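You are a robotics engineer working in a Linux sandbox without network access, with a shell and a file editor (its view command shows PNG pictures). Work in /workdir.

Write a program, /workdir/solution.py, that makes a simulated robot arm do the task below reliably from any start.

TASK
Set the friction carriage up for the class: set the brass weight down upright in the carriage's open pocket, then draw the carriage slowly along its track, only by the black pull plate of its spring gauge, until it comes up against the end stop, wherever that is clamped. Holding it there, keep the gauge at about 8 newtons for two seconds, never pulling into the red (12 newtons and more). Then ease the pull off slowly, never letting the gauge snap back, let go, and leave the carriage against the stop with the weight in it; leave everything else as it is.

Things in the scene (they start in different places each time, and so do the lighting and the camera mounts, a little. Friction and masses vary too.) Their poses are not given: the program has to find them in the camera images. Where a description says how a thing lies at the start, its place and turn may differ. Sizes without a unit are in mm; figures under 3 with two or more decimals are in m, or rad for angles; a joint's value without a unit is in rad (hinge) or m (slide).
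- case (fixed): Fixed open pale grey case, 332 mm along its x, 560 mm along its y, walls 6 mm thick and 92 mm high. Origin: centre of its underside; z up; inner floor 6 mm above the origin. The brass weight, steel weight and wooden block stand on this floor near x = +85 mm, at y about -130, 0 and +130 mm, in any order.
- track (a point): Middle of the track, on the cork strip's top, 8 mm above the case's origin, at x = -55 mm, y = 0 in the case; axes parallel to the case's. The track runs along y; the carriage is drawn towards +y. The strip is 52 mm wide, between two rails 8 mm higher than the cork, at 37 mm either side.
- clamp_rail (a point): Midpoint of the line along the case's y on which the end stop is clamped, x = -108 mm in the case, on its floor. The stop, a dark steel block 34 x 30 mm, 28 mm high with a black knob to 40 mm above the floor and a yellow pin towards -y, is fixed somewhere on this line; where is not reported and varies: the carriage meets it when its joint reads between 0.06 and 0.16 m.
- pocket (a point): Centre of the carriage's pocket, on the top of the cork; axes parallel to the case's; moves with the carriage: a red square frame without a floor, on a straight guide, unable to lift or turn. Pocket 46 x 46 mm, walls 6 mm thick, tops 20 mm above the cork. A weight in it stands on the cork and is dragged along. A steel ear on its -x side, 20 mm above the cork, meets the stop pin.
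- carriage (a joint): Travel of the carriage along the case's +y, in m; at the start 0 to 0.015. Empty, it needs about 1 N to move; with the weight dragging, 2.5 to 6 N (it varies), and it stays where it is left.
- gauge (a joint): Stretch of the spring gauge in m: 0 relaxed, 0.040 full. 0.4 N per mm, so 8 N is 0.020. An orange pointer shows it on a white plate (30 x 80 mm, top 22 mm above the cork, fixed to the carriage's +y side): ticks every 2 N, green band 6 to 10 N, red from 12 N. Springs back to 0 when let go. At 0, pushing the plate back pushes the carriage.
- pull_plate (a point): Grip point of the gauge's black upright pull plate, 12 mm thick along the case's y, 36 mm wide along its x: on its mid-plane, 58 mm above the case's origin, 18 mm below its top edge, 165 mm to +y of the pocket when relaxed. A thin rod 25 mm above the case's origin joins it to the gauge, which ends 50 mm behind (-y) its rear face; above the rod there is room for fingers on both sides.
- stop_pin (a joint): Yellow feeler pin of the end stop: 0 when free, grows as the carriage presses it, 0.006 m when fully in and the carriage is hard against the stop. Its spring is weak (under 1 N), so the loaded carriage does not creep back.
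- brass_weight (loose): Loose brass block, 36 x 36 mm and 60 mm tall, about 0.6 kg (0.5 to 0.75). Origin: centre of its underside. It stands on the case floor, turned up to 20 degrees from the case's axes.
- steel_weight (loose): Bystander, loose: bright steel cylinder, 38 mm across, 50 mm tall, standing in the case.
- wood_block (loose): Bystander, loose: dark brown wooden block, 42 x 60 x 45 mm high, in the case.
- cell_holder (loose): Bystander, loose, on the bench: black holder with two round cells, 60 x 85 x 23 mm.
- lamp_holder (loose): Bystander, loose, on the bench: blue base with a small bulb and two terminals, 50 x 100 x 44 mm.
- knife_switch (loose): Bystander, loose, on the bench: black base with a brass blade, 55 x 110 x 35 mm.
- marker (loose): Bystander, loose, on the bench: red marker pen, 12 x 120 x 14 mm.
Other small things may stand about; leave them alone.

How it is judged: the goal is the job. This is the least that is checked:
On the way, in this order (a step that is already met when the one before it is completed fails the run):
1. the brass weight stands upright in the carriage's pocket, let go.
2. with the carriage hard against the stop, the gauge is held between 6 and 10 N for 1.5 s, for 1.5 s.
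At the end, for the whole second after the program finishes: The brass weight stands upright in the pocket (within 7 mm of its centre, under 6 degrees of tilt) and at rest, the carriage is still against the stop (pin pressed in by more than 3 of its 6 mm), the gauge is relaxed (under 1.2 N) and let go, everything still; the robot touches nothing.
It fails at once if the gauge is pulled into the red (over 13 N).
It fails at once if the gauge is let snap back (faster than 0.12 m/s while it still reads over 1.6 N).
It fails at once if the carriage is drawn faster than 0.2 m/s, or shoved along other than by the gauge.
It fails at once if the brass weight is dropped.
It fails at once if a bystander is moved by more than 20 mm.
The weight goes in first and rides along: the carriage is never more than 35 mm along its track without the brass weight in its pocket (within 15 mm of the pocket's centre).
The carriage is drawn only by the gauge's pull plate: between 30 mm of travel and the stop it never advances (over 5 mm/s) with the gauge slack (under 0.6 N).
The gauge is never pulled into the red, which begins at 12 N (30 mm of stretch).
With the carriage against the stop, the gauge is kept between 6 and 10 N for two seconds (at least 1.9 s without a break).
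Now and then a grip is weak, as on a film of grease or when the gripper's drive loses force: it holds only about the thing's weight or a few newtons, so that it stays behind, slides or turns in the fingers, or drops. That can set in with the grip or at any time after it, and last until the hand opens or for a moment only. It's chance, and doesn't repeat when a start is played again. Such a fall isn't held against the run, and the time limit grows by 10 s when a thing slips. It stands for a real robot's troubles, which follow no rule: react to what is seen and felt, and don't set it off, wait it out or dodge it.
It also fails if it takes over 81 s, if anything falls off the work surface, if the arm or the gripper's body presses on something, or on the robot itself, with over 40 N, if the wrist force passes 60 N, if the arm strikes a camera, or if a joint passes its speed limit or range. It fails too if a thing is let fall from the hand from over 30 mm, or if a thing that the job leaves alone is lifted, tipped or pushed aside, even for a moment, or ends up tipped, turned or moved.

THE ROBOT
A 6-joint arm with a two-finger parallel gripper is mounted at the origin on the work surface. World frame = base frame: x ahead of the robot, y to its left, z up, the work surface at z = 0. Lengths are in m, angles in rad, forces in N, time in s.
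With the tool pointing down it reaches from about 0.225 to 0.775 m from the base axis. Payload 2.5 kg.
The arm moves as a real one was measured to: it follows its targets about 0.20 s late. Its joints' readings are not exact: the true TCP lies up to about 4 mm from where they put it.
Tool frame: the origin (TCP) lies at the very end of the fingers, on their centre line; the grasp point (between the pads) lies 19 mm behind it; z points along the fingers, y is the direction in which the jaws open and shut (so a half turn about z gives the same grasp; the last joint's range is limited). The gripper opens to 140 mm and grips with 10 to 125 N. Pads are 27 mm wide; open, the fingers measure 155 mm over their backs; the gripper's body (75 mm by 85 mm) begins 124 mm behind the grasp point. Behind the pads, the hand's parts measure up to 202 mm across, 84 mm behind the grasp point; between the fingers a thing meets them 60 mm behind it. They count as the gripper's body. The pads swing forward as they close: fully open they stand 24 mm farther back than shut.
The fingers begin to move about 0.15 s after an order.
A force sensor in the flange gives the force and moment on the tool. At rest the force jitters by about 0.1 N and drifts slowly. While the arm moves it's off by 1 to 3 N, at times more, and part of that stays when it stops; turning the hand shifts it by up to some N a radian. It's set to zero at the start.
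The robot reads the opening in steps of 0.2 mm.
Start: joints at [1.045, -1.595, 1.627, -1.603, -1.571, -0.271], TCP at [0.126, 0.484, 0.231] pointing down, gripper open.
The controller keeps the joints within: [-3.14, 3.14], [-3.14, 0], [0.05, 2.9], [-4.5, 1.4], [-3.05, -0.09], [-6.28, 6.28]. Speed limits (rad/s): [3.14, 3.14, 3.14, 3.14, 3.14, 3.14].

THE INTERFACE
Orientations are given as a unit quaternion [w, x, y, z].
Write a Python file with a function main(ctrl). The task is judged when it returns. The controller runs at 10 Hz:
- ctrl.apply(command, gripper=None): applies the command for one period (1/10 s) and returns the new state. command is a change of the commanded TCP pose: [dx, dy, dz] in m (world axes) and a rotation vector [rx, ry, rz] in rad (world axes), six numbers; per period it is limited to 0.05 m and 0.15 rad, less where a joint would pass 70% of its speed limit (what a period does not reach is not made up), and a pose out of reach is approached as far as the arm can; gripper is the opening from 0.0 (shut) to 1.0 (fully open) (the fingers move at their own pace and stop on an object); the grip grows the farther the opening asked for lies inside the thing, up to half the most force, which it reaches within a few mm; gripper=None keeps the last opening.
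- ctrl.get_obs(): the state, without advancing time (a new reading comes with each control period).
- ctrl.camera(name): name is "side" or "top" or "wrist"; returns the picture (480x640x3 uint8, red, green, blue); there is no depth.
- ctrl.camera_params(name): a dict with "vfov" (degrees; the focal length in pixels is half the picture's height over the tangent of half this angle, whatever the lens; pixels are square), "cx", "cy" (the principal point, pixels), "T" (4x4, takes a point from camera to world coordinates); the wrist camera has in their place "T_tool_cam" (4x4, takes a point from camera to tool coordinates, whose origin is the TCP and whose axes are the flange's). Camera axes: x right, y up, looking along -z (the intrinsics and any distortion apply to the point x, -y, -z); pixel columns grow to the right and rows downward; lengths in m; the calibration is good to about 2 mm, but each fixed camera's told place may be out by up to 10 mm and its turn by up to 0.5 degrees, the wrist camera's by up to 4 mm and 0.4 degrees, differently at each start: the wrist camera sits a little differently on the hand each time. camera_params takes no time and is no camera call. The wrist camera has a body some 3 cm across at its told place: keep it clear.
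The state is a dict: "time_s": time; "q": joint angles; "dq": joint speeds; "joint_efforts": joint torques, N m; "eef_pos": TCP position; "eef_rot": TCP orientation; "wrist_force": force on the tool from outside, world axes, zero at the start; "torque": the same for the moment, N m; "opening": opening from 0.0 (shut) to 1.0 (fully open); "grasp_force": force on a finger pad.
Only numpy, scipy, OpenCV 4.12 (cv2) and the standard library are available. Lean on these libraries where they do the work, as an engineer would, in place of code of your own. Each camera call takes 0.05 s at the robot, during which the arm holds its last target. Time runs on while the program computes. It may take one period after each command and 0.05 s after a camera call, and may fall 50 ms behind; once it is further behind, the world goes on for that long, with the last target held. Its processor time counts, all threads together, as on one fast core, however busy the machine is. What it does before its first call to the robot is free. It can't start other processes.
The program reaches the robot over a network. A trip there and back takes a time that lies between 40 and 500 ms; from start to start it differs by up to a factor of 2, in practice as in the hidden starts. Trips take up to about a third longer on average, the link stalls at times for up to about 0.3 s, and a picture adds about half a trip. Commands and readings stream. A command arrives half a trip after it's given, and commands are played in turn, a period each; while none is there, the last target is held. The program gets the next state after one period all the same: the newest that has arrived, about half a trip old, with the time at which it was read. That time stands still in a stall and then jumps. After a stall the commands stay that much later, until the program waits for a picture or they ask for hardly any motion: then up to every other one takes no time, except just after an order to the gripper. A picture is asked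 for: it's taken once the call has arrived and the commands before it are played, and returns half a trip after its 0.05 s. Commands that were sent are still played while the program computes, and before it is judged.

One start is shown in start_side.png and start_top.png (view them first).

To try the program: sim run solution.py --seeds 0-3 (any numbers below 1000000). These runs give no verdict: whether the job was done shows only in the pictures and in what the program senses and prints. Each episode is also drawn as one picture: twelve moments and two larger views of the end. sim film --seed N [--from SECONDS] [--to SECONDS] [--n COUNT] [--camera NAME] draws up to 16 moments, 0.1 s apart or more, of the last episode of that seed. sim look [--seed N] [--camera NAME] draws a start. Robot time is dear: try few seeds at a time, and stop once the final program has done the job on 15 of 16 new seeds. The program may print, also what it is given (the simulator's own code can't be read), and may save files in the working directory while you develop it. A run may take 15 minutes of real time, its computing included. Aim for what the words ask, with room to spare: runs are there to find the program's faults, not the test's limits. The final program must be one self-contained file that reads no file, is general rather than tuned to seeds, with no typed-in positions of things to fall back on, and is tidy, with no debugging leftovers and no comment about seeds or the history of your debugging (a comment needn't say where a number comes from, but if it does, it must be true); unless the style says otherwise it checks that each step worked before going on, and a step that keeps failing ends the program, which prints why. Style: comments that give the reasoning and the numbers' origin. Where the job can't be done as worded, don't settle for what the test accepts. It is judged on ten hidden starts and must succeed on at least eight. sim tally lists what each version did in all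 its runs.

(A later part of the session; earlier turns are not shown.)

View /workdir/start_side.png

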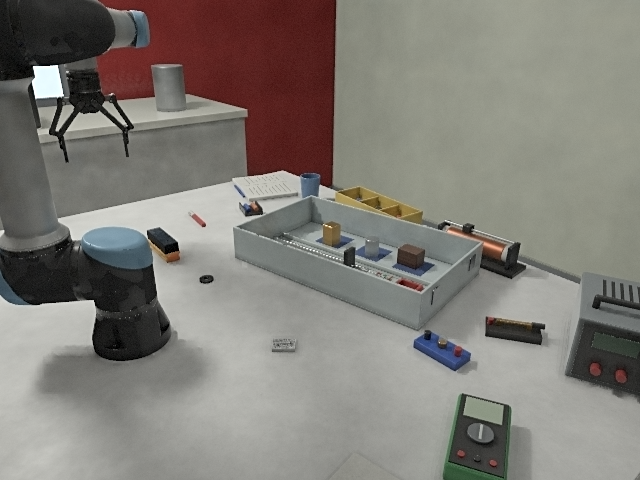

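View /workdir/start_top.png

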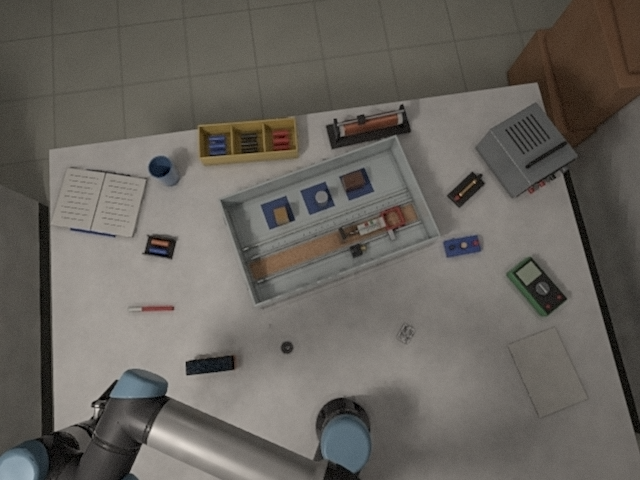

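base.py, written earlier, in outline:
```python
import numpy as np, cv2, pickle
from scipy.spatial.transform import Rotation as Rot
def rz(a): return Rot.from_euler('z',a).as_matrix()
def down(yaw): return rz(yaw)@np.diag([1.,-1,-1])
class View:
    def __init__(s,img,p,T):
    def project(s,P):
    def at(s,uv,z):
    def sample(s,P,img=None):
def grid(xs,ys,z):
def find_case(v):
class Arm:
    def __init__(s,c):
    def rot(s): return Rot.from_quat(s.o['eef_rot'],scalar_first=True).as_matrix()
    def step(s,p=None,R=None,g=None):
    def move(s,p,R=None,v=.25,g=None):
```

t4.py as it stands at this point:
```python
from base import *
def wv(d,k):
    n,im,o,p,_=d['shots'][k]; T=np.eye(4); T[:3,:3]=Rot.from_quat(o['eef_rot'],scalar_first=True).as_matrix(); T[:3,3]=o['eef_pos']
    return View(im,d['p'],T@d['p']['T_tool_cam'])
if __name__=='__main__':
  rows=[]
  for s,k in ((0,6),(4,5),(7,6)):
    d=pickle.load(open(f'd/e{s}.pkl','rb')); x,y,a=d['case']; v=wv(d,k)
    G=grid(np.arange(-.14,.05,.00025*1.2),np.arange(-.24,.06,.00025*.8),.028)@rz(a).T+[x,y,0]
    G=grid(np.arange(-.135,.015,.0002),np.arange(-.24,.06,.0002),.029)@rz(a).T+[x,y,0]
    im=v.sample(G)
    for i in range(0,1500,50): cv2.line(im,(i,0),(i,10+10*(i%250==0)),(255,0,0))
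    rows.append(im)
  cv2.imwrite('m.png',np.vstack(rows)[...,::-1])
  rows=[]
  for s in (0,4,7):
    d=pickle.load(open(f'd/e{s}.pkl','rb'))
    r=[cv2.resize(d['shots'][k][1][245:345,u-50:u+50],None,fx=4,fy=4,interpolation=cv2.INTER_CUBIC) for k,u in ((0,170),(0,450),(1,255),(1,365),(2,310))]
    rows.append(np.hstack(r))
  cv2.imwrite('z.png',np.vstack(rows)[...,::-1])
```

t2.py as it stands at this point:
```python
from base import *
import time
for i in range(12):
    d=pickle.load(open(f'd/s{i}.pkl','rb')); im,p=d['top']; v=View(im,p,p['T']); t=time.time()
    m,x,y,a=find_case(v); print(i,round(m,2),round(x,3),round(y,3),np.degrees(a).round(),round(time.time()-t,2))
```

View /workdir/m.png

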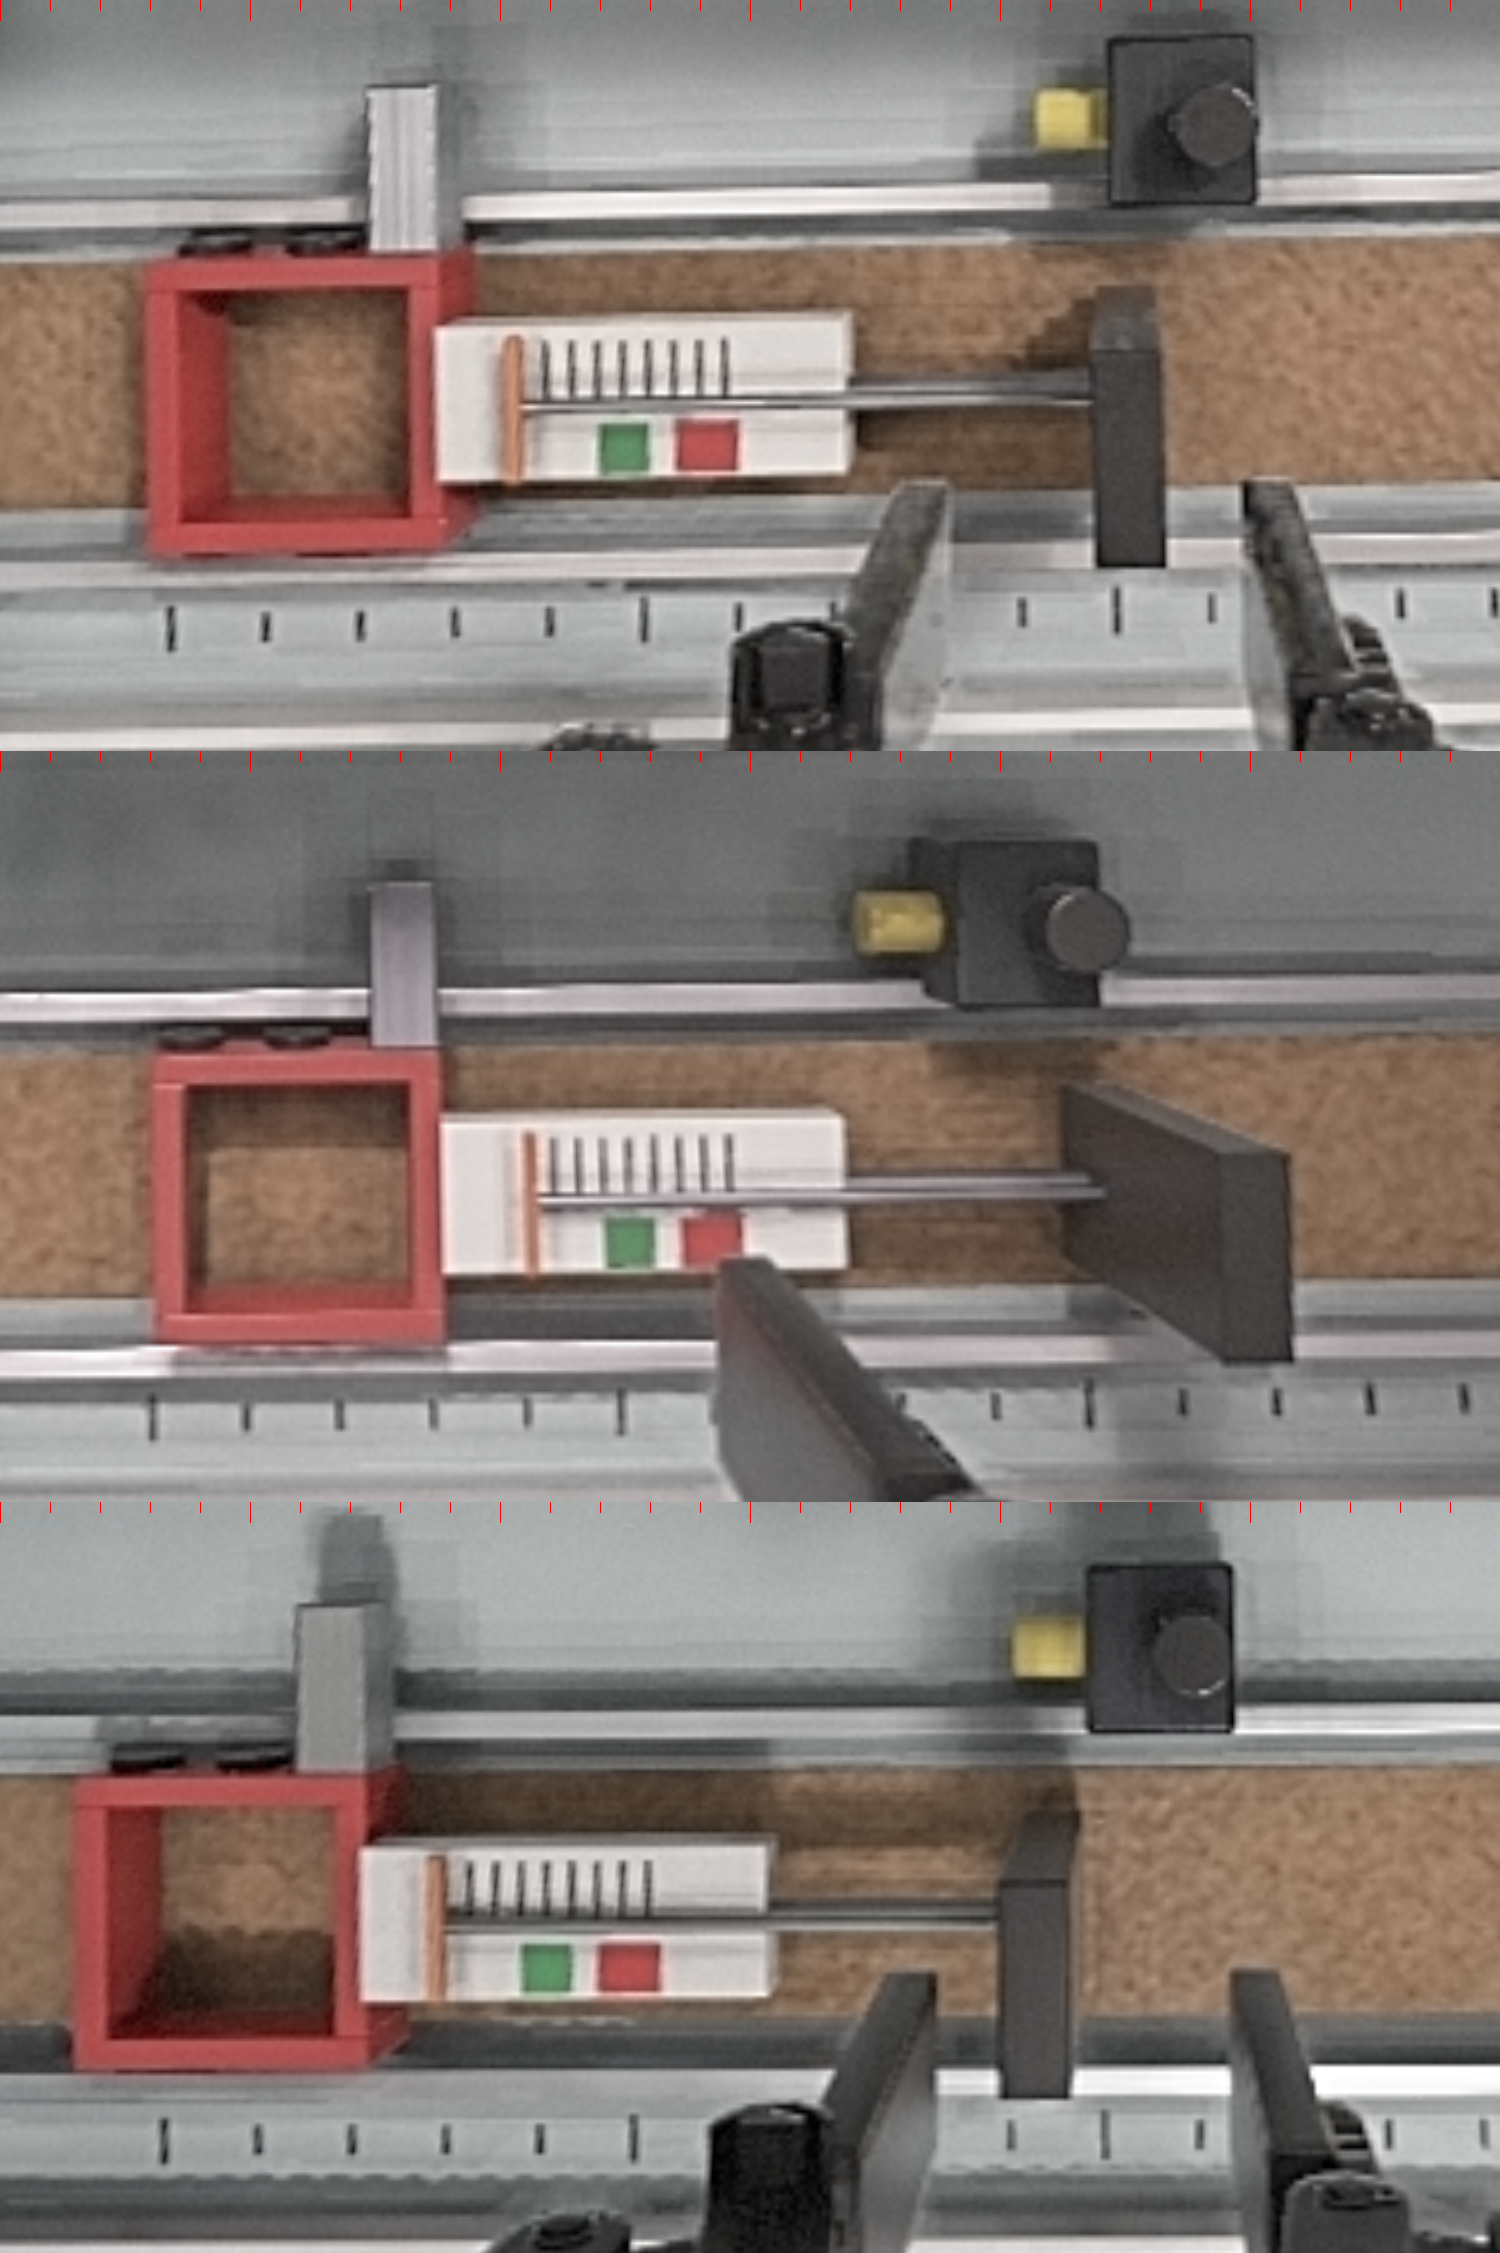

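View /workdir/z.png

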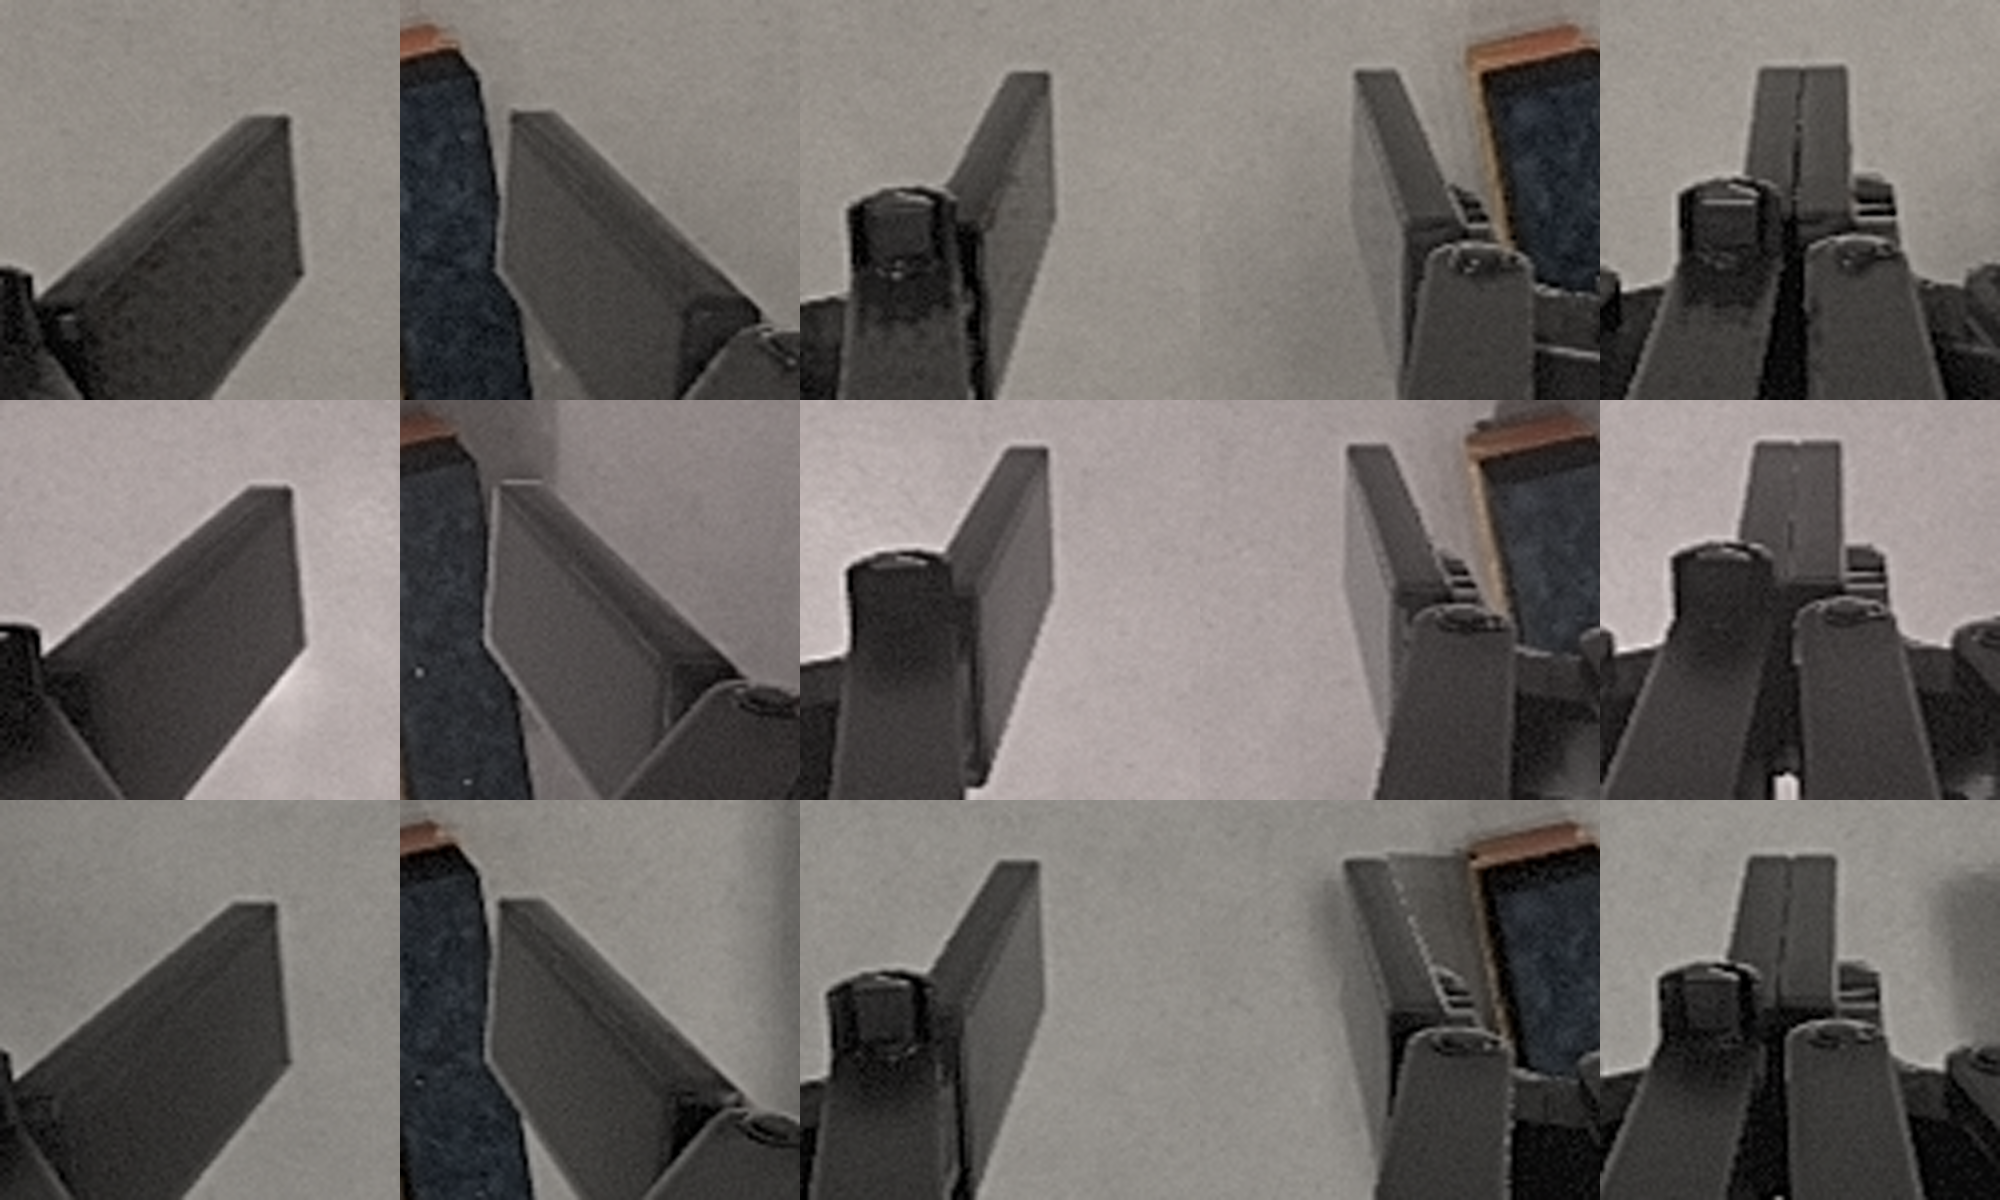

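```bash
cd /workdir; cat > vis.py <<'E'
from base import *
from scipy.optimize import least_squares
from t4 import wv
import time
def balance(img):
    f=img.astype('f4'); s=f[::4,::4].reshape(-1,3); m=s.mean(1)
    g=s[(np.ptp(s,axis=1)<.2*m)&(m>80)&(m<235)]
    w=np.median(g/g.mean(1,keepdims=True),0)
    return f/w.astype('f4')
def feats(img):
    f=cv2.GaussianBlur(balance(img),(0,0),.7); r,g,b=cv2.split(f); s=r+g+b+30
    return dict(grey=s/765,warm=(r-b)/s,red=(r-2*g+b)/s,yellow=((g-b)-.8*(r-g))/s,green=(2*g-r-b)/s)
if __name__=='__main__':
  rows=[]
  for s,k in ((0,4),(4,4),(7,4),(7,5)):
    d=pickle.load(open(f'd/e{s}.pkl','rb')); im=d['shots'][k][1]; F=feats(im)
    rows.append(np.hstack([np.clip(128+F[n]*g,0,255)[:440] for n,g in (('warm',500),('red',500),('yellow',1000))]))
  cv2.imwrite('m.png',np.vstack(rows))
E
python3 vis.py
```

View /workdir/m.png

```text
[ WARN:0@0.956] global loadsave.cpp:1063 imwrite_ Unsupported depth image for selected encoder is fallbacked to CV_8U.
```

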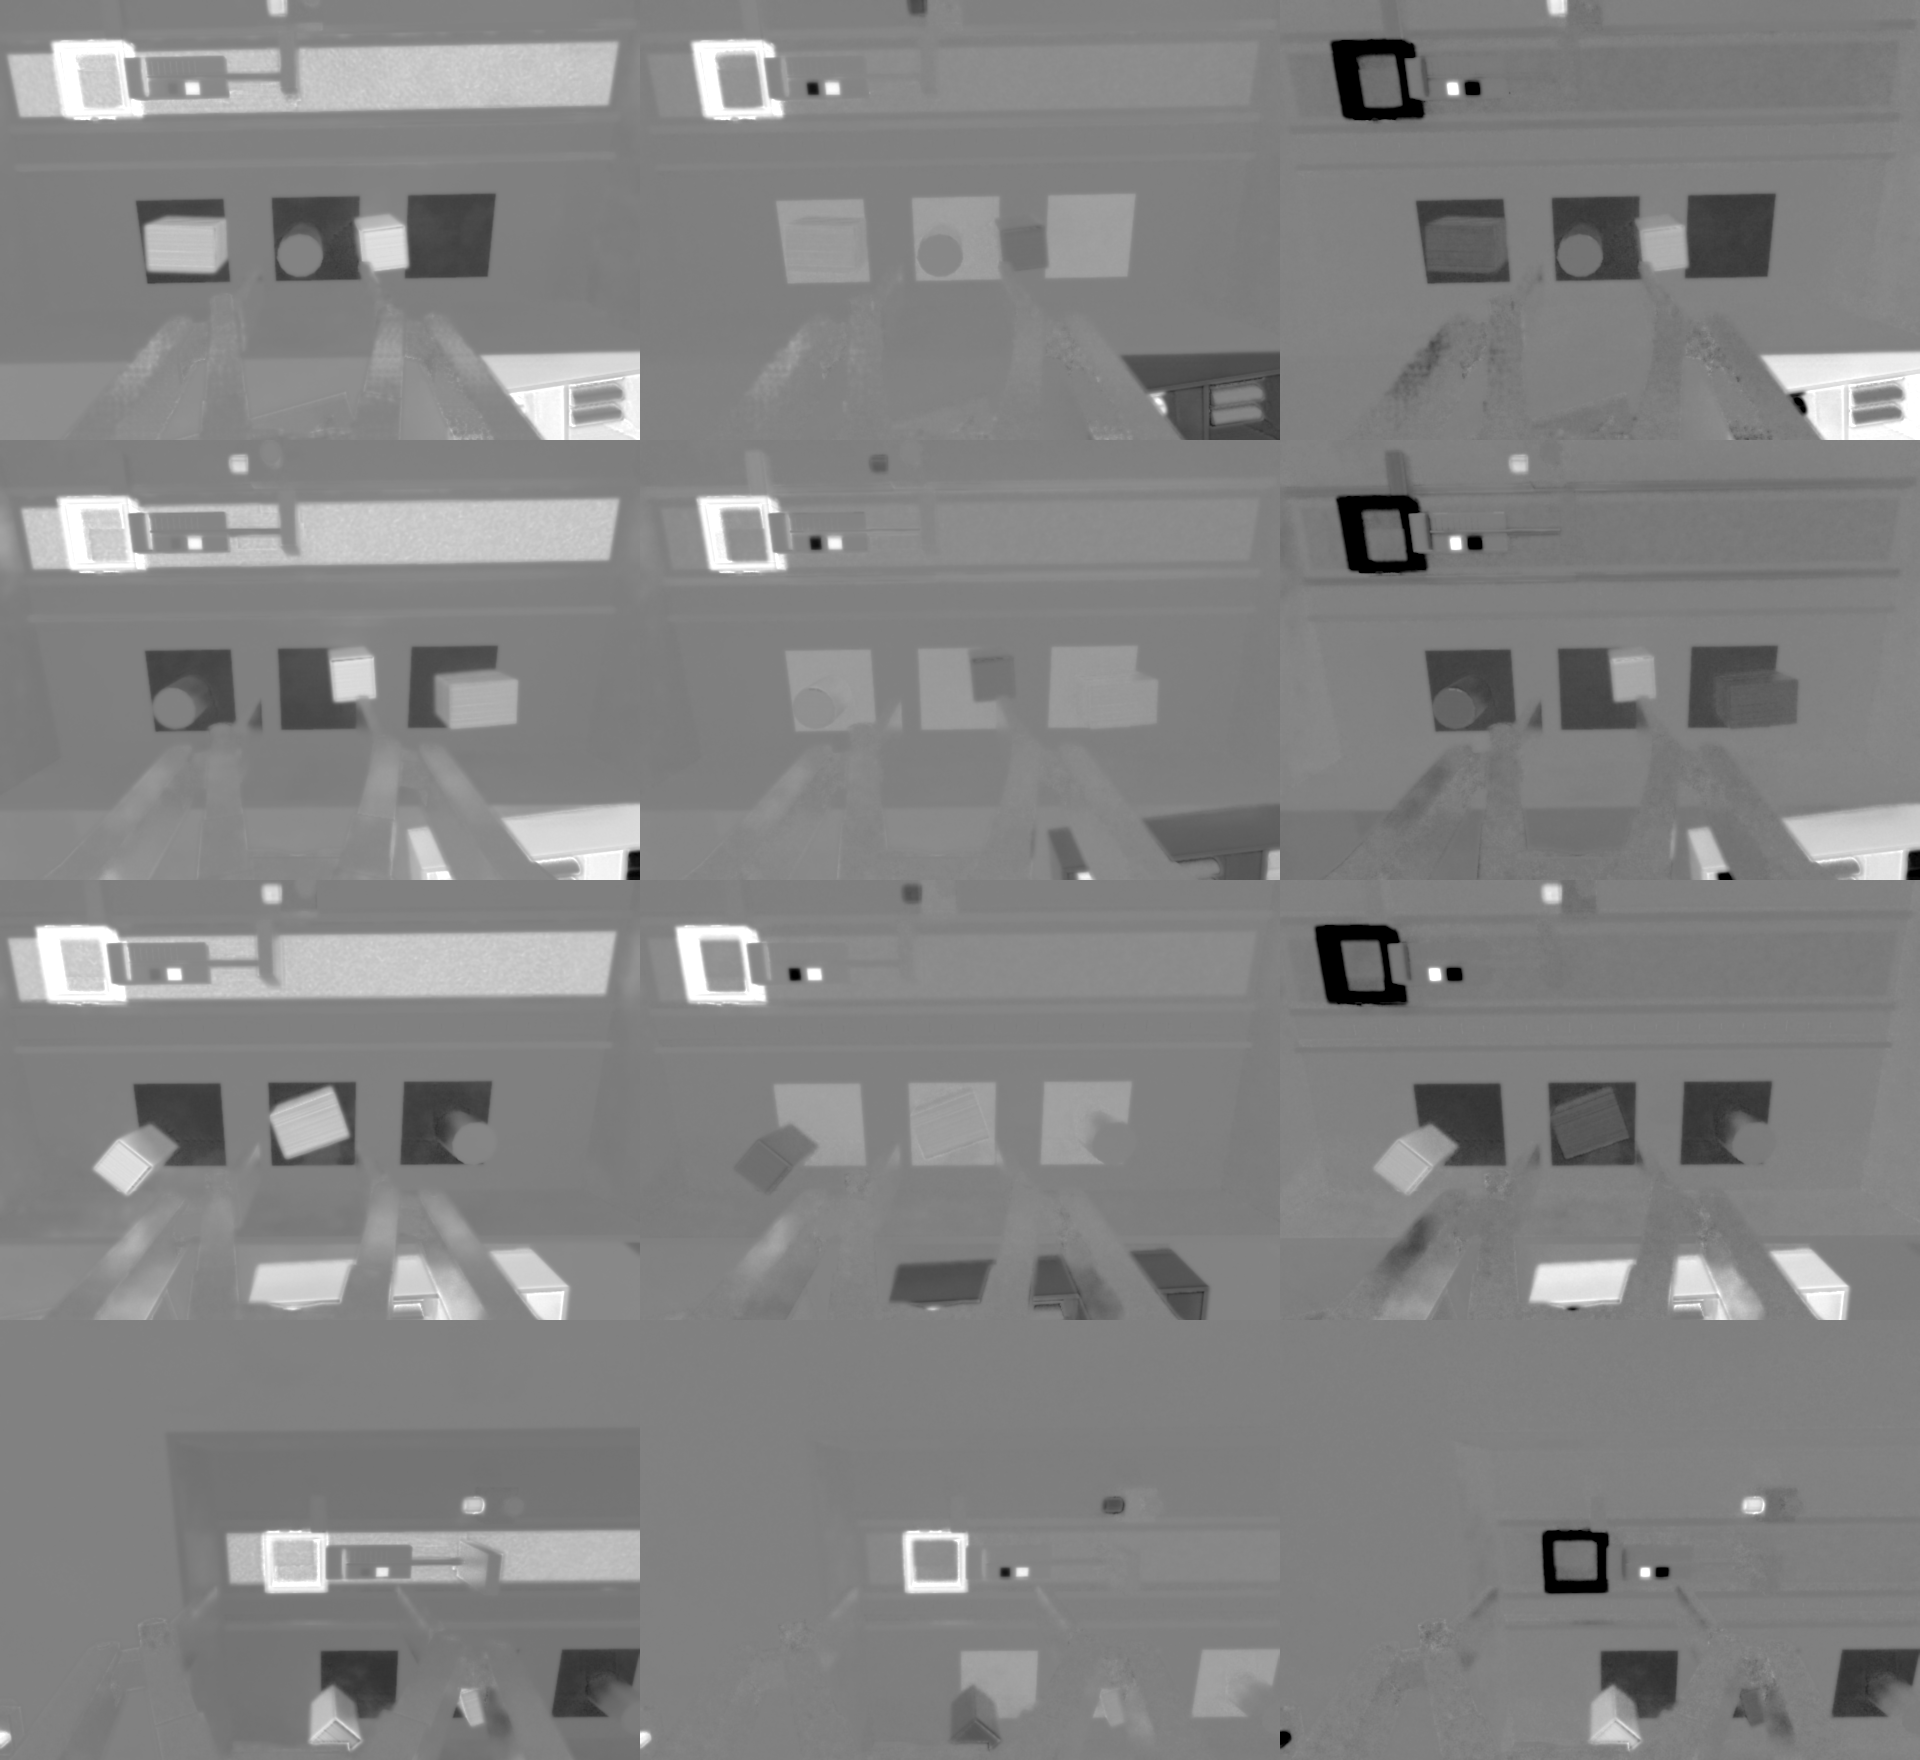

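```bash
cd /workdir; cat > p1.py <<'E'
"""Load the friction carriage with the brass weight and draw it to its stop.

The top camera finds the case; all finer measurements come from the wrist
camera, whose mount is first calibrated on the finger pads. Once the case is
found, everything is expressed in the case's frame. Units: m, rad, N, s.
"""
import itertools

import cv2
import numpy as np
from scipy.optimize import least_squares
from scipy.spatial.transform import Rotation

# Sizes from the task description; heights are above the case's underside.
INNER = np.array([0.160, 0.274])        # half extent of the case's floor
FLOOR_Z, CORK_Z, DIAL_Z = 0.006, 0.008, 0.030
TRACK_X, STOP_X, PIN_Z = -0.055, -0.108, 0.028
BRASS = np.array([0.036, 0.036, 0.060])
WOOD = np.array([0.042, 0.060, 0.045])
STEEL_RADIUS, STEEL_TOP = 0.019, 0.056
PLATE_THICKNESS, PLATE_WIDTH, PLATE_TOP, PLATE_Y = 0.012, 0.036, 0.076, 0.165
SPRING = 400.0                          # N/m
PIN_STROKE = 0.006
JAW_SPAN, PAD_WIDTH, PAD_RETREAT = 0.140, 0.027, 0.024

# Sizes measured in wrist pictures.
PAD_THICKNESS, PAD_LENGTH = 0.0065, 0.060
CORK = np.array([0.052, 0.516, 0.0])
MAT = np.array([0.084, 0.084, 0.0])     # blue mats under the three loose things
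MATS = [(0.085, y, FLOOR_Z) for y in (-0.130, 0.0, 0.130)]
GREEN = np.array([0.009, 0.0665])       # middle of the green band (8 N), from the pocket
EAR_Y = 0.028                           # face of the ear, from the pocket


class Failure(Exception):
    """A step did not work; the message says why."""


# ---------------------------------------------------------------- geometry

def pose(position, yaw=0.0, pitch=0.0):
    matrix = np.eye(4)
    matrix[:3, :3] = Rotation.from_euler("yz", [pitch, yaw]).as_matrix()
    matrix[:3, 3] = position
    return matrix


def transform(matrix, points):
    return np.asarray(points) @ matrix[:3, :3].T + matrix[:3, 3]


def box(size, centre, yaw=0.0, pitch=0.0):
    """The eight corners of a box."""
    signs = np.array(list(itertools.product((-0.5, 0.5), repeat=3)))
    return transform(pose(centre, yaw, pitch), signs * size)


def grid(xs, ys, z):
    x, y = np.meshgrid(xs, ys, indexing="ij")
    return np.stack([x, y, np.full_like(x, z)], axis=-1)


def wrap(angle, period):
    return (angle + period / 2) % period - period / 2


# ------------------------------------------------------------------ vision

class View:
    """A picture, split into colour channels, and the camera pose it was taken from."""

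    def __init__(self, image, params, camera):
        self.camera = camera
        self.focal = image.shape[0] / 2 / np.tan(np.radians(params["vfov"]) / 2)
        self.centre = np.array([params["cx"], params["cy"]])
        # Most of the scene is grey, which gives the colour of the light.
        rgb = cv2.GaussianBlur(image.astype(np.float32), (0, 0), 0.7)
        some = rgb[::8, ::8].reshape(-1, 3)
        level = some.mean(axis=1)
        grey = (np.ptp(some, axis=1) < 0.2 * level) & (level > 60) & (level < 235)
        tint = np.median(some[grey] / level[grey, None], axis=0)
        r, g, b = (channel / k for channel, k in zip(cv2.split(rgb), tint))
        # Ratios, so that shadows hardly show; the offset calms the noise in black parts.
        total = r + g + b + 30
        self.light = total / 765
        self.warm = (r - b) / total                       # cork, wood; blue is negative
        self.green = (2 * g - r - b) / total              # red is negative
        self.yellow = (g - b - 0.8 * (r - g)) / total     # brass, pin; about 0 on cork

    def project(self, points):
        local = (points - self.camera[:3, 3]) @ self.camera[:3, :3]
        return self.centre + self.focal * local[..., :2] * [1, -1] / -local[..., 2:]

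    def sample(self, channel, points):
        return lookup(channel, self.project(points))

    def blob(self, channel, threshold, x_range, y_range, z, step=0.001):
        """Points of the plane at height z in the largest patch above the threshold."""
        points = grid(np.arange(*x_range, step), np.arange(*y_range, step), z)
        mask = (self.sample(channel, points) > threshold).astype(np.uint8)
        mask = cv2.morphologyEx(mask, cv2.MORPH_OPEN, np.ones((3, 3), np.uint8))
        count, labels, stats, _ = cv2.connectedComponentsWithStats(mask)
        if count < 2:
            return np.empty((0, 3))
        return points[labels == 1 + np.argmax(stats[1:, cv2.CC_STAT_AREA])]

    def hull(self, corners):
        """Indices of the corners that make up a convex body's outline."""
        pixels = self.project(corners).astype(np.float32)
        return cv2.convexHull(pixels, returnPoints=False).ravel()


def lookup(channel, pixels):
    pixels = pixels.astype(np.float32)
    return cv2.remap(channel, pixels[..., 0], pixels[..., 1], cv2.INTER_LINEAR,
                     borderMode=cv2.BORDER_REPLICATE)


def fit_outline(view, channel, model, guess, contrast, reaches=(8, 4, 2.5)):
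    """Fit convex bodies to the places where the channel falls off outwards.

    model(params) gives the bodies' corners. Edges are sought along the outline's
    normals, up to each of the reaches (pixels) in turn; a robust loss discounts
    hidden parts. Returns the parameters and the share of the outline that was found.
    """
    params = np.array(guess, float)
    share = 0.0
    for reach in reaches:
        bodies = np.array(model(params))
        pixels = view.project(bodies.reshape(-1, 3))
        mixes, normals = [], []
        for k, corners in enumerate(bodies):
            ring = view.hull(corners) + k * len(corners)
            for i, j in zip(ring, np.roll(ring, -1)):
                along = pixels[j] - pixels[i]
                length = np.linalg.norm(along)
                for t in np.arange(2.0, length - 1.9, max(2.0, length / 60)) / length:
                    mix = np.zeros(len(pixels))
                    mix[[i, j]] = 1 - t, t
                    mixes.append(mix)
                    normals.append([along[1] / length, -along[0] / length])
        mixes, normals = np.array(mixes), np.array(normals)
        spots = mixes @ pixels
        offsets = np.arange(-reach - 1, reach + 1.01, 0.25)
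        profiles = lookup(channel, spots[:, None] + offsets[:, None] * normals[:, None])
        drop = profiles[:, :-8] - profiles[:, 8:]         # over 2 pixels
        peak = drop.max(axis=1, keepdims=True)
        near = abs(np.arange(drop.shape[1]) - drop.argmax(axis=1)[:, None]) <= 6
        weights = np.clip(drop - 0.6 * peak, 0, None) * near + 1e-9
        targets = (spots * normals).sum(axis=1) + weights @ offsets[4:-4] / weights.sum(axis=1)
        seen = peak[:, 0] > contrast
        if seen.sum() < 12:
            return params, 0.0

        def misses(p):
            outline = mixes @ view.project(np.reshape(model(p), (-1, 3)))
            return ((outline * normals).sum(axis=1) - targets)[seen]

        fit = least_squares(misses, params, loss="cauchy", f_scale=reach / 5,
                            x_scale="jac", max_nfev=12)
        params, share = fit.x, np.sum(abs(fit.fun) < 1.2) / len(seen)
    return params, share


def find_case(view):
    """Rough pose of the case: match the cork strip and the blue mats in the top view."""
    step = 0.004
    xs, ys = np.arange(0.15, 0.92, step), np.arange(-0.6, 0.6, step)
    scene = np.clip(view.sample(view.warm, grid(xs, ys, CORK_Z)), -0.18, 0.18)
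    rows, columns = 45, 75
    patch = grid(np.arange(-rows, rows + 1) * step, np.arange(-columns, columns + 1) * step, 0.0)

    def match(yaw):
        local = transform(pose([0, 0, 0], -yaw), patch)[..., :2]
        template = np.all(abs(local - [TRACK_X, 0]) < CORK[:2] / 2, axis=-1).astype(np.float32)
        for mat in MATS:
            template -= np.all(abs(local - mat[:2]) < MAT[:2] / 2, axis=-1)
        _, score, _, (j, i) = cv2.minMaxLoc(cv2.matchTemplate(scene, template, cv2.TM_CCOEFF_NORMED))
        return score, xs[i + rows], ys[j + columns], yaw

    yaw = max(map(match, np.radians(np.arange(-60, 61, 6))))[3]
    score, x, y, yaw = max(map(match, yaw + np.radians(np.arange(-4, 5))))
    if score < 0.45:
        raise Failure("the top camera does not show the case")
    return pose([x, y, 0], yaw)


def fit_mount(view):
    """Shift of the wrist camera on the hand, from a tool-frame view of the open pads."""
    size = [PAD_WIDTH, PAD_THICKNESS, PAD_LENGTH]
    pads = [box(size, [0, side * (JAW_SPAN + PAD_THICKNESS) / 2, -PAD_RETREAT - PAD_LENGTH / 2])
            for side in (-1, 1)]
    dark = -np.log(view.light)

    def model(shift):
        return [pad - shift for pad in pads]

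    starts = itertools.product((-0.003, 0.003), (-0.003, 0.003), (0.0,))
    return max((fit_outline(view, dark, model, start, 0.1, (6, 3, 2)) for start in starts),
               key=lambda fit: fit[1])


def fit_case(view):
    """Correction of the case's frame from the outlines of the cork strip and the mats."""
    shapes = [box(CORK, [TRACK_X, 0, CORK_Z])] + [box(MAT, mat) for mat in MATS]

    def model(p):
        frame = pose(p[:3], p[3])
        return [transform(frame, shape) for shape in shapes]

    # The height is free too: the known sizes show the error of the arm's height reading.
    params, share = fit_outline(view, np.minimum(abs(view.warm), 0.15), model, np.zeros(4),
                                0.03, (18, 8, 4, 2.5))
    if share < 0.4:
        raise Failure("the wrist camera does not show the track where it should be")
    return pose(params[:3], params[3])


def fit_block(view, channel, size, spot, z, contrast):
    """(x, y, yaw) of a block near spot with its centre at height z, and the outline's share seen."""
    def model(p):
        return [box(size, [p[0], p[1], z], p[2])]

    turns = np.arange(0, np.pi / 2 if size[0] == size[1] else np.pi - 0.01, np.pi / 6)
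    return max((fit_outline(view, channel, model, [*spot[:2], turn], contrast) for turn in turns),
               key=lambda fit: fit[1])


def brass_channel(view):
    """High on brass only; the green band is yellowish too, but not warm."""
    return np.clip(np.minimum(view.yellow, view.warm), 0.0, 0.07)


def find_wood(view):
    brown = np.clip(np.minimum(view.warm, 0.1 - 2 * np.maximum(view.yellow, 0)), 0, 0.1)
    z = FLOOR_Z + WOOD[2] / 2
    patch = view.blob(brown, 0.05, (0.02, INNER[0]), (-INNER[1], INNER[1]), z, 0.002)
    if len(patch) < 200:
        raise Failure("the wooden block is not to be seen")
    return fit_block(view, brown, WOOD, patch.mean(axis=0), z, 0.02)[0]


def find_steel(view, taken):
    """The steel weight is as grey as the case, so look for its round top instead."""
    step = 0.0015
    points = grid(np.arange(0.0, 0.17, step), np.arange(-0.27, 0.27, step), STEEL_TOP)
    plan = np.log(view.sample(view.light, points))
    gradient = cv2.Sobel(plan, -1, 0, 1) + 1j * cv2.Sobel(plan, -1, 1, 0)
    # Doubling the angle drops the edge's sign; the offset lets faint edges count as well.
    field = gradient ** 2 / (abs(gradient) ** 2 + 0.1)
    span = np.arange(-16, 17) * step
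    radial = span[:, None] + 1j * span
    ring = np.exp(2j * np.angle(radial) - ((abs(radial) - STEEL_RADIUS) / step) ** 2)
    score = (cv2.filter2D(field.real.copy(), -1, ring.real.copy())
             + cv2.filter2D(field.imag.copy(), -1, ring.imag.copy())) / abs(ring).sum()
    for spot in taken:
        score[np.linalg.norm(points[..., :2] - spot[:2], axis=-1) < 0.036] = 0
    if score.max() < 0.3:
        raise Failure("the steel weight is not to be seen")
    return points.reshape(-1, 3)[score.argmax(), :2]


def find_pocket(view):
    """(x, y) of the pocket, from the gauge's green band: the weight never hides that."""
    band = view.blob(np.minimum(view.green, 0.2 - 4 * np.maximum(view.warm, 0)), 0.1,
                     (TRACK_X - 0.01, TRACK_X + 0.03), (-0.2, 0.12), DIAL_Z, 0.0005)
    if len(band) < 150:
        raise Failure("the gauge's green band is not to be seen")
    return band.mean(axis=0)[:2] - GREEN


def read_gauge(view, pocket):
    """The pull in N: where the orange pointer stands on the scale."""
    stretch = np.arange(-0.006, 0.042, 0.00025)
    zero = pocket[1] + GREEN[1] - 8.0 / SPRING
    # The half of the dial with the ticks, away from the coloured bands.
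    strip = grid(pocket[0] + np.arange(-0.010, -0.003, 0.001), zero + stretch, DIAL_Z + 0.002)
    profile = view.sample(view.warm, strip).mean(axis=0)
    profile -= np.median(profile)
    if profile.max() < 0.04:
        raise Failure("the gauge's pointer is not to be seen")
    return SPRING * np.average(stretch, weights=np.clip(profile - profile.max() / 2, 0, None))


def find_pin(view):
    """y of the tip of the stop's yellow pin."""
    pin = view.blob(view.yellow, 0.07, (STOP_X - 0.012, STOP_X + 0.012), (-0.14, 0.06),
                    PIN_Z, 0.0005)
    if len(pin) < 100:
        raise Failure("the stop's pin is not to be seen")
    return np.percentile(pin[:, 1], 2)


def fit_plate(view, pocket):
    """y of the pull plate's mid-plane, seen from right above against the cork."""
    height = PLATE_TOP - 0.02

    def model(p):
        return [box([PLATE_WIDTH, PLATE_THICKNESS, height],
                    [pocket[0], p[0], PLATE_TOP - height / 2])]

    return fit_outline(view, -np.log(view.light), model, [pocket[1] + PLATE_Y], 0.12, (4, 2))
E
cat > t5.py <<'E'
from p1 import *
import pickle,time
np.set_printoptions(precision=2,suppress=True)
S=[]
for i in range(12):
    d=pickle.load(open(f'd/s{i}.pkl','rb')); im,p=d['wrist']; t=time.time()
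    s,sh=fit_mount(View(im,p,p['T_tool_cam'])); S.append(s); t1=time.time()
    im,p=d['top']; c=find_case(View(im,p,p['T']))
    print(i,s*1e3,round(sh,2),round(t1-t,2),c[:2,3],round(time.time()-t1,2))
print(np.mean(S,0)*1e3,np.std(S,0)*1e3)
for s in (0,4,7):
    d=pickle.load(open(f'd/e{s}.pkl','rb')); p=d['p']; x,y,a=d['case']; case=pose([x,y,0],a)
    sh=fit_mount(View(d['shots'][0][1],p,p['T_tool_cam'])); print(s,sh[0]*1e3,sh[1],[(a*1e3,b) for a,b in [fit_mount(View(d['shots'][3][1],p,p['T_tool_cam']))]])
    M=pose(sh[0])@p['T_tool_cam']
    for k in (3,4,5,6,7):
        n,im,o,_,_=d['shots'][k]; T=np.eye(4); T[:3,:3]=Rotation.from_quat(o['eef_rot'],scalar_first=True).as_matrix(); T[:3,3]=o['eef_pos']
        V=lambda: View(im,p,np.linalg.inv(case)@T@M)
        try:
            c=fit_case(V()); print(' ',n,'case',c[:3,3]*1e3,np.degrees(c[1,0]).round(2))
            if k==3: case=case@c
        except Failure as e: print(e)
        v=V()
        try:
            if k<7:
                pk=find_pocket(v); print('    pocket',pk*1e3,'gauge',read_gauge(v,pk).round(2),'plate',[(a*1e3-pk[1]*1e3,b) for a,b in [fit_plate(v,pk)]],end=' ')
                r=fit_outline(v,np.clip(-v.green,0,.3),lambda q:[box([.058,.058,.018],[*q,.019])],pk,.05); print('red',(r[0]-pk)*1e3,round(r[1],2),end=' ');print('pin',round(find_pin(v)*1e3,1))
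            if k in(3,4,7):
                t=time.time(); ch=brass_channel(v); b=v.blob(ch,.035,(.0,.16),(-.27,.27),.036,.002); B,shr=fit_block(v,ch,BRASS,b.mean(0),.036,.015)
                W=find_wood(v); print('    brass',B*[1e3,1e3,57.3],round(shr,2),'wood',W*[1e3,1e3,57.3],'steel',find_steel(v,[B,W])*1e3,round(time.time()-t,2))
        except Failure as e: print(e)
E
python3 t5.py
```

```text
0 [ 5.02  1.37 -1.56] 0.49 0.1 [ 0.56 -0.07] 0.14
1 [2.13 2.25 4.08] 0.63 0.1 [0.52 0.13] 0.13
2 [ 3.29 -0.78  2.35] 0.52 0.1 [ 0.57 -0.06] 0.08
3 [1.95 1.98 0.05] 0.53 0.05 [ 0.59 -0.06] 0.08
4 [ 1.19  1.52 -4.18] 0.5 0.09 [ 0.53 -0.04] 0.13
5 [-0.91  0.92 -3.58] 0.49 0.08 [0.54 0.04] 0.08
6 [2.38 0.63 1.33] 0.53 0.06 [ 0.56 -0.02] 0.08
7 [0.75 0.69 4.2 ] 0.61 0.06 [0.57 0.1 ] 0.09
8 [1.5  0.67 4.63] 0.53 0.06 [0.52 0.11] 0.11
9 [ 0.34 -1.83  3.83] 0.5 0.05 [ 0.62 -0.12] 0.09
10 [2.76 2.24 1.77] 0.5 0.06 [ 0.57 -0.06] 0.09
11 [ 3.12 -1.99  2.36] 0.47 0.06 [ 0.52 -0.05] 0.09
[1.96 0.64 1.27] [1.49 1.39 2.88]
0 [ 5.02  1.38 -1.63] 0.49377593360995853 [(array([ 4.51,  1.07, -0.63]), np.float64(0.4979253112033195))]
  survey case [-5.71  4.83 15.29] 1.23
    pocket [ -57.19 -180.28] gauge -0.05 plate [(array([161.2]), np.float64(0.4666666666666667))] red [1.76 0.85] 0.6 pin -32.5
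    brass [79.8  53.07  6.95] 0.48 wood [  79.24 -113.15  177.29] steel [ 87. -15.] 0.15
  mid case [ 0.52 -0.15 -2.17] 0.05
    pocket [ -56.44 -179.43] gauge -0.03 plate [(array([160.15]), np.float64(0.345679012345679))] red [0.45 2.51] 0.56 pin -32.9
    brass [92.34 60.37  6.11] 0.32 wood [  83.77 -112.39  176.5 ] steel [ 87. -15.] 0.13
the wrist camera does not show the track where it should be
    pocket [ -61.22 -184.5 ] gauge 0.13 plate [(array([161.25]), np.float64(0.5609756097560976))] red [0.66 1.38] 0.8 pin -42.0
the wrist camera does not show the track where it should be
    pocket [ -60.35 -179.25] gauge 0.0 plate [(array([162.54]), np.float64(0.7647058823529411))] red [0.31 2.3 ] 0.57 pin -32.5
  mid90 case [ 6.71 -0.42 -8.07] -0.11
    brass [87.56 55.44 95.39] 0.7 wood [  86.47 -109.08  176.76] steel [ 93. -12.] 0.17
4 [-0.35 -0.45  0.86] 0.475 [(array([-0.24, -0.36,  0.53]), np.float64(0.5271966527196653))]
  survey case [10.76  9.04  9.63] 0.97
    pocket [ -57.02 -186.27] gauge 0.16 plate [(array([162.99]), np.float64(0.5476190476190477))] red [0.92 2.65] 0.37 pin -67.5
    brass [60.49 24.85 91.12] 0.49 wood [ 94.51 136.63   4.72] steel [  87. -126.] 0.15
  mid case [ 0.29 -0.67 -2.32] -0.02
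    pocket [ -56.46 -185.74] gauge 0.24 plate [(array([166.71]), np.float64(0.16))] red [0.62 4.01] 0.59 pin -68.0
    brass [71.12 26.99  4.77] 0.41 wood [101.22 144.63  95.49] steel [  87. -126.] 0.13
the wrist camera does not show the track where it should be
    pocket [ -61.67 -191.33] gauge 0.35 plate [(array([161.16]), np.float64(0.6125))] red [-0.59  2.82] 0.61 pin -77.5
the wrist camera does not show the track where it should be
    pocket [ -61.05 -185.6 ] gauge 0.24 plate [(array([162.53]), np.float64(0.6119402985074627))] red [-0.33  4.12] 0.52 pin -68.4
  mid90 case [ 2.33 -1.29 -9.19] -0.12
    brass [61.53 27.71  4.71] 0.46 wood [ 92.13 146.47   4.47] steel [  88.5 -123. ] 0.12
7 [0.76 0.67 4.22] 0.6153846153846154 [(array([1.28, 0.82, 3.94]), np.float64(0.4538152610441767))]
  survey case [ 3.81  2.64 10.59] 0.53
    pocket [ -56.78 -193.26] gauge 0.11 plate [(array([162.76]), np.float64(0.7045454545454546))] red [2.62 3.01] 0.55 pin -35.5
    brass [ 109.18 -159.94  -43.09] 0.29 wood [75.86 -3.67 19.23] steel [ 91.5 133.5] 0.1
  mid case [ 0.3  -0.83 -2.83] -0.06
    pocket [ -56. -193.] gauge 0.22 plate [(array([162.22]), np.float64(0.7283950617283951))] red [1.2  4.69] 0.65 pin -36.5
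    brass [ 107.92 -158.44   44.75] 0.42 wood [74.16 -6.27 19.96] steel [ 91.5 130.5] 0.13
the wrist camera does not show the track where it should be
    pocket [ -61.63 -198.67] gauge 0.05 plate [(array([161.14]), np.float64(0.7))] red [0.21 1.72] 0.66 pin -46.0
the wrist camera does not show the track where it should be
    pocket [ -61.23 -192.66] gauge 0.15 plate [(array([161.43]), np.float64(0.5507246376811594))] red [0.04 4.34] 0.47 pin -36.0
  mid90 case [ 2.14 -2.83 -9.21] -0.03
    brass [  86.62 -144.72  -24.81] 0.08 wood [79.68 -4.37 20.34] steel [ 91.5 132. ] 0.11
```

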